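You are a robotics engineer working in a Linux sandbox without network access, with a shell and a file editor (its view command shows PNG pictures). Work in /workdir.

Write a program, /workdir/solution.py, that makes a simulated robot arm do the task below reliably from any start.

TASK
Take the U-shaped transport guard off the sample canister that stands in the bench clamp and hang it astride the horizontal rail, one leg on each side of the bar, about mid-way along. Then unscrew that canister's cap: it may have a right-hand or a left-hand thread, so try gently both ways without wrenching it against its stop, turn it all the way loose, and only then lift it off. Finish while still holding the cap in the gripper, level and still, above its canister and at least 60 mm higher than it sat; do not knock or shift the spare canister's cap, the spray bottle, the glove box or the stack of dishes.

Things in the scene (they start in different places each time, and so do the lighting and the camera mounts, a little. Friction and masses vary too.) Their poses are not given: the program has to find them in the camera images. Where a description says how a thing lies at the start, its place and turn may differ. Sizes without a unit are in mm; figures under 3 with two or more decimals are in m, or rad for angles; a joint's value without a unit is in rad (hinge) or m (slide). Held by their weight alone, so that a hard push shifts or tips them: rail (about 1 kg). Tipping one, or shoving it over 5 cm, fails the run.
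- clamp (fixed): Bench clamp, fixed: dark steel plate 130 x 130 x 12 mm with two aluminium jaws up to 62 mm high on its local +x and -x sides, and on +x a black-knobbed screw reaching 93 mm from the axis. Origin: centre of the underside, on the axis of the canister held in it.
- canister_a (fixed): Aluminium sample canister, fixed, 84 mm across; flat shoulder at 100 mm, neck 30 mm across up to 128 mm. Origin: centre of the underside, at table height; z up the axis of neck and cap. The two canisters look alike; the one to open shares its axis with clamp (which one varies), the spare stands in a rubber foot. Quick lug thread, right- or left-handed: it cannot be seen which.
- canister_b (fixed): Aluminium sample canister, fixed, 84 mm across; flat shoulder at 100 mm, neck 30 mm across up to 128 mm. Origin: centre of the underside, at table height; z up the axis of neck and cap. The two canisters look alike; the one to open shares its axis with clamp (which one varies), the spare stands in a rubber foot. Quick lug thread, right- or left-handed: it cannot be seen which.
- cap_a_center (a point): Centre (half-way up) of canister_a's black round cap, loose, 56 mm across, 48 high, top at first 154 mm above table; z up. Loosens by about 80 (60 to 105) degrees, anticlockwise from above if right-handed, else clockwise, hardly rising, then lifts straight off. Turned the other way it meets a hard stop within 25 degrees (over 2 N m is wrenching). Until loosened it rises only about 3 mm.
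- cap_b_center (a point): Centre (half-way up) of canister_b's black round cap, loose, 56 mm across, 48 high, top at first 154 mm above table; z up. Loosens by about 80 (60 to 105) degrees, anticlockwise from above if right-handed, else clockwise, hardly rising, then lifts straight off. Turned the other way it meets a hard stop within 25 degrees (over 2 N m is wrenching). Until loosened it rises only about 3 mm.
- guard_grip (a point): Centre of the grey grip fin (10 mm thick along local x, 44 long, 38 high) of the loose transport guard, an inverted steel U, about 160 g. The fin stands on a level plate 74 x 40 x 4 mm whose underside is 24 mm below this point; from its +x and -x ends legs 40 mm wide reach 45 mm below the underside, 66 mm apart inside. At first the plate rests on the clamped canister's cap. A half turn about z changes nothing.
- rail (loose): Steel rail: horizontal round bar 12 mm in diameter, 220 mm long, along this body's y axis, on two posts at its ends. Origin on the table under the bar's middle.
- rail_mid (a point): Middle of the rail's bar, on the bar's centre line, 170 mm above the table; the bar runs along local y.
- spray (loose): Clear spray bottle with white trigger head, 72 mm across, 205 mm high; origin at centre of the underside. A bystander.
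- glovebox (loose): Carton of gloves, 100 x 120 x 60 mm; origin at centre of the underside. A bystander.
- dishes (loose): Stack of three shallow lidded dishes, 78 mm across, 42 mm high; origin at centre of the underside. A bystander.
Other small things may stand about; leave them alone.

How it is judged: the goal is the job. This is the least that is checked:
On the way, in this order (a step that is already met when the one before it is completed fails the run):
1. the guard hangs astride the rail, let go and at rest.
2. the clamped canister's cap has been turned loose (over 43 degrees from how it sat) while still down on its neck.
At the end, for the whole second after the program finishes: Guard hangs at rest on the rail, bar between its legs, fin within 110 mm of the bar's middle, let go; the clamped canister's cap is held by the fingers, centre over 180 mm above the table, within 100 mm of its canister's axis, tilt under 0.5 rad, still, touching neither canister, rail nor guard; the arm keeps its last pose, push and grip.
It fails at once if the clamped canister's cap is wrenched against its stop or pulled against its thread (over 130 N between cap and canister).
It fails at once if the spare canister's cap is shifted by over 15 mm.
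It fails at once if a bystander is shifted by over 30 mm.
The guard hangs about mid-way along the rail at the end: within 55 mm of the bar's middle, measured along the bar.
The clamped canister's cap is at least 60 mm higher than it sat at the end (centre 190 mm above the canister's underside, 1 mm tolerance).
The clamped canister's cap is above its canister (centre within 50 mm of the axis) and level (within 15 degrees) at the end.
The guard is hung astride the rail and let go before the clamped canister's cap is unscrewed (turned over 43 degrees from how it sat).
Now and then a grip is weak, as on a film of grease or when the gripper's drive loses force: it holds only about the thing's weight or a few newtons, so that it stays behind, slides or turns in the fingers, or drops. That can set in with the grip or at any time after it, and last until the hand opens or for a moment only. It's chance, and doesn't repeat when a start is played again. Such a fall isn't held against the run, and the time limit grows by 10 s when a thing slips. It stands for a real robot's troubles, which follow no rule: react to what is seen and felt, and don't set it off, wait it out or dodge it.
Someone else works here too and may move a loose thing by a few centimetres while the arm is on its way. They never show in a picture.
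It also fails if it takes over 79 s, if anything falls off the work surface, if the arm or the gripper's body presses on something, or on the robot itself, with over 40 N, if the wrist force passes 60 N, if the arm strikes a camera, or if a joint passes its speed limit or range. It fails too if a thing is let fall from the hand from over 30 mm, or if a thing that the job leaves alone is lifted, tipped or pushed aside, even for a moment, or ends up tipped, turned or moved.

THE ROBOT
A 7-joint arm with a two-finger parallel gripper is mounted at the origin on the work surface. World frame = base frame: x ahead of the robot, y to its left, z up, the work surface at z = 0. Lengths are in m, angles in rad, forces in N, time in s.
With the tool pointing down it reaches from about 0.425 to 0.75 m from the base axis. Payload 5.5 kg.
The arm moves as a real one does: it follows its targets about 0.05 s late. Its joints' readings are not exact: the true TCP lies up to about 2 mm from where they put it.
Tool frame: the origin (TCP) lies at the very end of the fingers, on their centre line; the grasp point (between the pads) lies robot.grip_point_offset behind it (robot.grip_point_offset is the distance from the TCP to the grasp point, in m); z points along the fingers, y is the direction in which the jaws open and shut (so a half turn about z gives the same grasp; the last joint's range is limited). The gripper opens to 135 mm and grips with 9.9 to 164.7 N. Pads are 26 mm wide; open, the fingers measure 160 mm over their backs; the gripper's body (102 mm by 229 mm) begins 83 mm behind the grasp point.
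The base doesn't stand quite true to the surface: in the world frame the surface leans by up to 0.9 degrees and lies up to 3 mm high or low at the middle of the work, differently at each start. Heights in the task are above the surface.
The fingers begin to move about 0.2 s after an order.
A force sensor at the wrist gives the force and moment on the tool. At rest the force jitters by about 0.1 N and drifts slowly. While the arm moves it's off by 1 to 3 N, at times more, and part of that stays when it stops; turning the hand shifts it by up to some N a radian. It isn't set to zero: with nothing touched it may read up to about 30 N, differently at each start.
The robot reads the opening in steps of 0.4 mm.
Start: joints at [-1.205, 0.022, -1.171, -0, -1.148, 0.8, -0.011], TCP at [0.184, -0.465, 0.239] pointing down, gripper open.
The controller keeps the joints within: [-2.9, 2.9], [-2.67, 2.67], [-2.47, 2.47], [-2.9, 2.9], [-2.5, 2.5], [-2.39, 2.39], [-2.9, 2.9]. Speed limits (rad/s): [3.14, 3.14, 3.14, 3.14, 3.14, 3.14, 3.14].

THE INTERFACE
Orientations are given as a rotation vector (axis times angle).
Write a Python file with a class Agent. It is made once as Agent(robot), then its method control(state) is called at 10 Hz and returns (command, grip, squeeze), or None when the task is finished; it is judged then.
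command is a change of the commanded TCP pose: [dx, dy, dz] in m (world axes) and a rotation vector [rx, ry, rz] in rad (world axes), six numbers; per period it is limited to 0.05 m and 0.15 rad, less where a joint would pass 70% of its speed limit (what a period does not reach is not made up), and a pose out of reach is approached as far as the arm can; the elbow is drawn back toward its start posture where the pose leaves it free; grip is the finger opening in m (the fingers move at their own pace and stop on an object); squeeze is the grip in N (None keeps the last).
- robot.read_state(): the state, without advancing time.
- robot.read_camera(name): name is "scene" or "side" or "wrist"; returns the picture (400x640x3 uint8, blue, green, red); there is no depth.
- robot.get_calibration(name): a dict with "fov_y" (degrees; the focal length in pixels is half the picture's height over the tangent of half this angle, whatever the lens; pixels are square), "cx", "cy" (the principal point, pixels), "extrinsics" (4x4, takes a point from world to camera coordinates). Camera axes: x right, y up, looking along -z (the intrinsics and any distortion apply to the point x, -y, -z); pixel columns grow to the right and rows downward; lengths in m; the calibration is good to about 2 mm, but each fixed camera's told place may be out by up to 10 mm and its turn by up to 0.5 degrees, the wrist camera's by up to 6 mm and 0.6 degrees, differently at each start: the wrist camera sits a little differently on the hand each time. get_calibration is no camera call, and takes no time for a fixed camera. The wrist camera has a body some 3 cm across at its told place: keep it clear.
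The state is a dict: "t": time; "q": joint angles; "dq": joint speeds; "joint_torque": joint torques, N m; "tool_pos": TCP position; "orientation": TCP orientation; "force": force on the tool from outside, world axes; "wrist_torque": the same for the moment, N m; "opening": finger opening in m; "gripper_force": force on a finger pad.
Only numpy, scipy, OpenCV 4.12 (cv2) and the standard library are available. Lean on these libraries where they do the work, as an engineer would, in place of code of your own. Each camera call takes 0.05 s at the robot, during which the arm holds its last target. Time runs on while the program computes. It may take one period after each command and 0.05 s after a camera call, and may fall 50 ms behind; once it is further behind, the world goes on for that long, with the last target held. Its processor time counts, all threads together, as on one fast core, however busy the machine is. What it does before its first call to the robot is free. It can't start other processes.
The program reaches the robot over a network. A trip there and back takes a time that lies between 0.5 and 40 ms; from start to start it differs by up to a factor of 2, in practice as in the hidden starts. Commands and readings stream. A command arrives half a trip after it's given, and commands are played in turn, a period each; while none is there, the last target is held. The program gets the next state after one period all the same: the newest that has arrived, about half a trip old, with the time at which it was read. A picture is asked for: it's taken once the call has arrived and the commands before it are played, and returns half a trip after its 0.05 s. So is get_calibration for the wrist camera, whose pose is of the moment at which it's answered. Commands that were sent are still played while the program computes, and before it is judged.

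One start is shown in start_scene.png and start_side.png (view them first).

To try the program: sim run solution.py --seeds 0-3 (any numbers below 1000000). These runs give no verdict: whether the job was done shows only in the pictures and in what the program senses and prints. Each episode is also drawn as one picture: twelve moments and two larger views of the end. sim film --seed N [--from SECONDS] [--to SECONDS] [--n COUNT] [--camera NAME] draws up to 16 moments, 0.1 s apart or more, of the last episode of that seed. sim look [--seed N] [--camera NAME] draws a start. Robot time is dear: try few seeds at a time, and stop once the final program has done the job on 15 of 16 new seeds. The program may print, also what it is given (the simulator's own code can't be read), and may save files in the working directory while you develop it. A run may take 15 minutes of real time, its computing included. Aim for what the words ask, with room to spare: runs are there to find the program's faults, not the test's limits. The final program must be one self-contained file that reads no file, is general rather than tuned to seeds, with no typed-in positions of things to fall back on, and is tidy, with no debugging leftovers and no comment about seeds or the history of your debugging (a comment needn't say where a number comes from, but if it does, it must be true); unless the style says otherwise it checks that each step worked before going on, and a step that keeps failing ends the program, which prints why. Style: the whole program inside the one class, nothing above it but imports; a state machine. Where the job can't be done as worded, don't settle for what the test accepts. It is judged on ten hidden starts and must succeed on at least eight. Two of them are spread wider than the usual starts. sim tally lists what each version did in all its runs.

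View /workdir/start_scene.png

View /workdir/start_side.png

```bash
cd /workdir; ls -la; sim --help; sim run --help; sim look --help; sim film --help; nproc; python3 -c "import scipy,numpy;print(scipy.__version__,numpy.__version__)"
```

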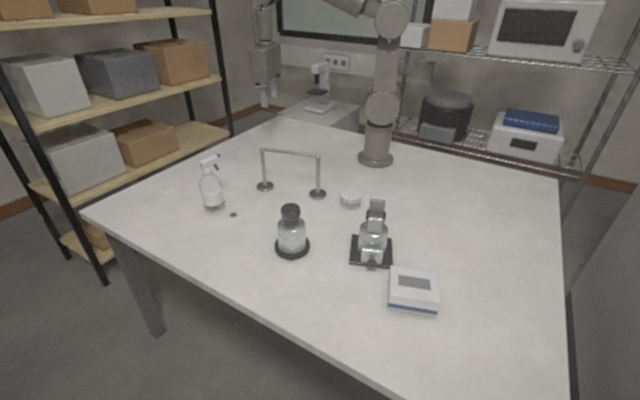

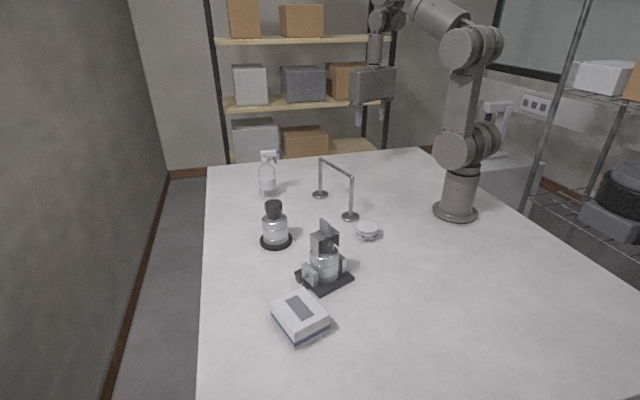

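```text
total 632
drwxr-xr-x  3 agent agent   4096 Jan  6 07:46 .
drwxr-xr-x 23 root  root    4096 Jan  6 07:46 ..
drwxr-xr-x  2 agent agent   4096 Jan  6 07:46 pics
-rw-r--r--  1 agent agent 311112 Jan  1  1970 start_scene.png
-rw-r--r--  1 agent agent 323022 Jan  1  1970 start_side.png
usage: sim [-h] {run,look,film,tally} ...

positional arguments:
  {run,look,film,tally}

options:
  -h, --help            show this help message and exit
usage: sim run [-h] [--seeds SEEDS] [--film] program

positional arguments:
  program

options:
  -h, --help     show this help message and exit
  --seeds SEEDS
  --film
usage: sim look [-h] [--seed SEED] [--camera CAMERA]

options:
  -h, --help       show this help message and exit
  --seed SEED
  --camera CAMERA
usage: sim film [-h] [--seed SEED] [--from START] [--to STOP] [--n N]
                [--camera CAMERA]

options:
  -h, --help       show this help message and exit
  --seed SEED
  --from START
  --to STOP
  --n N
  --camera CAMERA
4
1.16.1 2.3.5
```

```bash
cd /workdir; for s in 1 2 3; do for c in scene side wrist; do sim look --seed $s --camera $c; done; done; ls pics
cat > p0.py <<'E'
import numpy as np, cv2
class Agent:
    def __init__(s, robot):
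        s.r=robot
        np.set_printoptions(precision=4,suppress=True)
        print([a for a in dir(robot) if not a.startswith('_')], robot.grip_point_offset)
    def control(s, st):
        print(st)
        for n in ('scene','side','wrist'):
            c=s.r.get_calibration(n); print(n,c, np.linalg.inv(c['extrinsics']))
        return None
E
sim run p0.py --seeds 1
```

```text
picture: /workdir/pics/look_1.png
picture: /workdir/pics/look_2.png
picture: /workdir/pics/look_3.png
picture: /workdir/pics/look_4.png
picture: /workdir/pics/look_5.png
picture: /workdir/pics/look_6.png
picture: /workdir/pics/look_7.png
picture: /workdir/pics/look_8.png
picture: /workdir/pics/look_9.png
look_1.png
look_2.png
look_3.png
look_4.png
look_5.png
look_6.png
look_7.png
look_8.png
look_9.png
seed 1: ran (1.32 s)
  peaks (forces smoothed over 0.04 s; joint_speed as a share of its limit): {'wrist_N': 0.03, 'joint_speed': 0.0}
  printed:
    ['IKError', 'get_calibration', 'grip_point_offset', 'read_camera', 'read_state'] 0.0115
    {'t': 0.0, 'q': array([-1.2054,  0.023 , -1.1716,  0.0001, -1.1482,  0.8002, -0.0114]), 'dq': array([-0.0008, -0.    ,  0.0008,  0.0007,  0.0008,  0.0006,  0.0007]), 'joint_torque': array([  0.4281, -40.1609,  39.7025,  -1.5012,   5.8578,  -0.0103,
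             0.0575]), 'tool_pos': array([ 0.1839, -0.4646,  0.238 ]), 'orientation': array([-1.7655, -2.5973, -0.0013]), 'force': array([ 1.0779, -7.4957, -3.3192]), 'wrist_torque': array([-0.0911, -0.0153, -0.0065]), 'gripper_force': 0.0, 'opening': 0.135343}
    scene {'fov_y': 63.7455279581575, 'cx': 321.1027744411169, 'cy': 193.2639632900574, 'extrinsics': array([[-0.4851,  0.8744,  0.014 ,  0.225 ],
           [-0.4683, -0.2733,  0.8403,  0.1793],
           [ 0.7385,  0.401 ,  0.542 , -1.5037],
           [ 0.    ,  0.    ,  0.    ,  1.    ]])} [[-0.4851 -0.4683  0.7385  1.3036]
     [ 0.8744 -0.2733  0.401   0.4553]
     [ 0.014   0.8403  0.542   0.6612]
     [ 0.      0.      0.      1.    ]]
    side {'fov_y': 60.21233800232979, 'cx': 317.904133591478, 'cy': 206.82475898193334, 'extrinsics': array([[-0.9671,  0.2542, -0.0066,  0.5297],
           [-0.1268, -0.4594,  0.8791, -0.0221],
           [ 0.2205,  0.8511,  0.4765, -1.3634],
           [ 0.    ,  0.    ,  0.    ,  1.    ]])} [[-0.9671 -0.1268  0.2205  0.8101]
     [ 0.2542 -0.4594  0.8511  1.0156]
     [-0.0066  0.8791  0.4765  0.6726]
     [ 0.      0.      0.      1.    ]]
    wrist {'fov_y': 67.01950932598551, 'cx': 320.5821454552985, 'cy': 199.9342219785318, 'extrinsics': array([[ 0.9301,  0.3674,  0.0003, -0.0041],
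           [-0.3535,  0.8952, -0.2712,  0.5166],
           [-0.1   ,  0.2521,  0.9625, -0.3038],
           [ 0.    ,  0.    ,  0.    ,  1.    ]])} [[ 0.9301 -0.3535 -0.1     0.1561]
     [ 0.3674  0.8952  0.2521 -0.3844]
     [ 0.0003 -0.2712  0.9625  0.4326]
     [ 0.      0.      0.      1.    ]]
1 run
```

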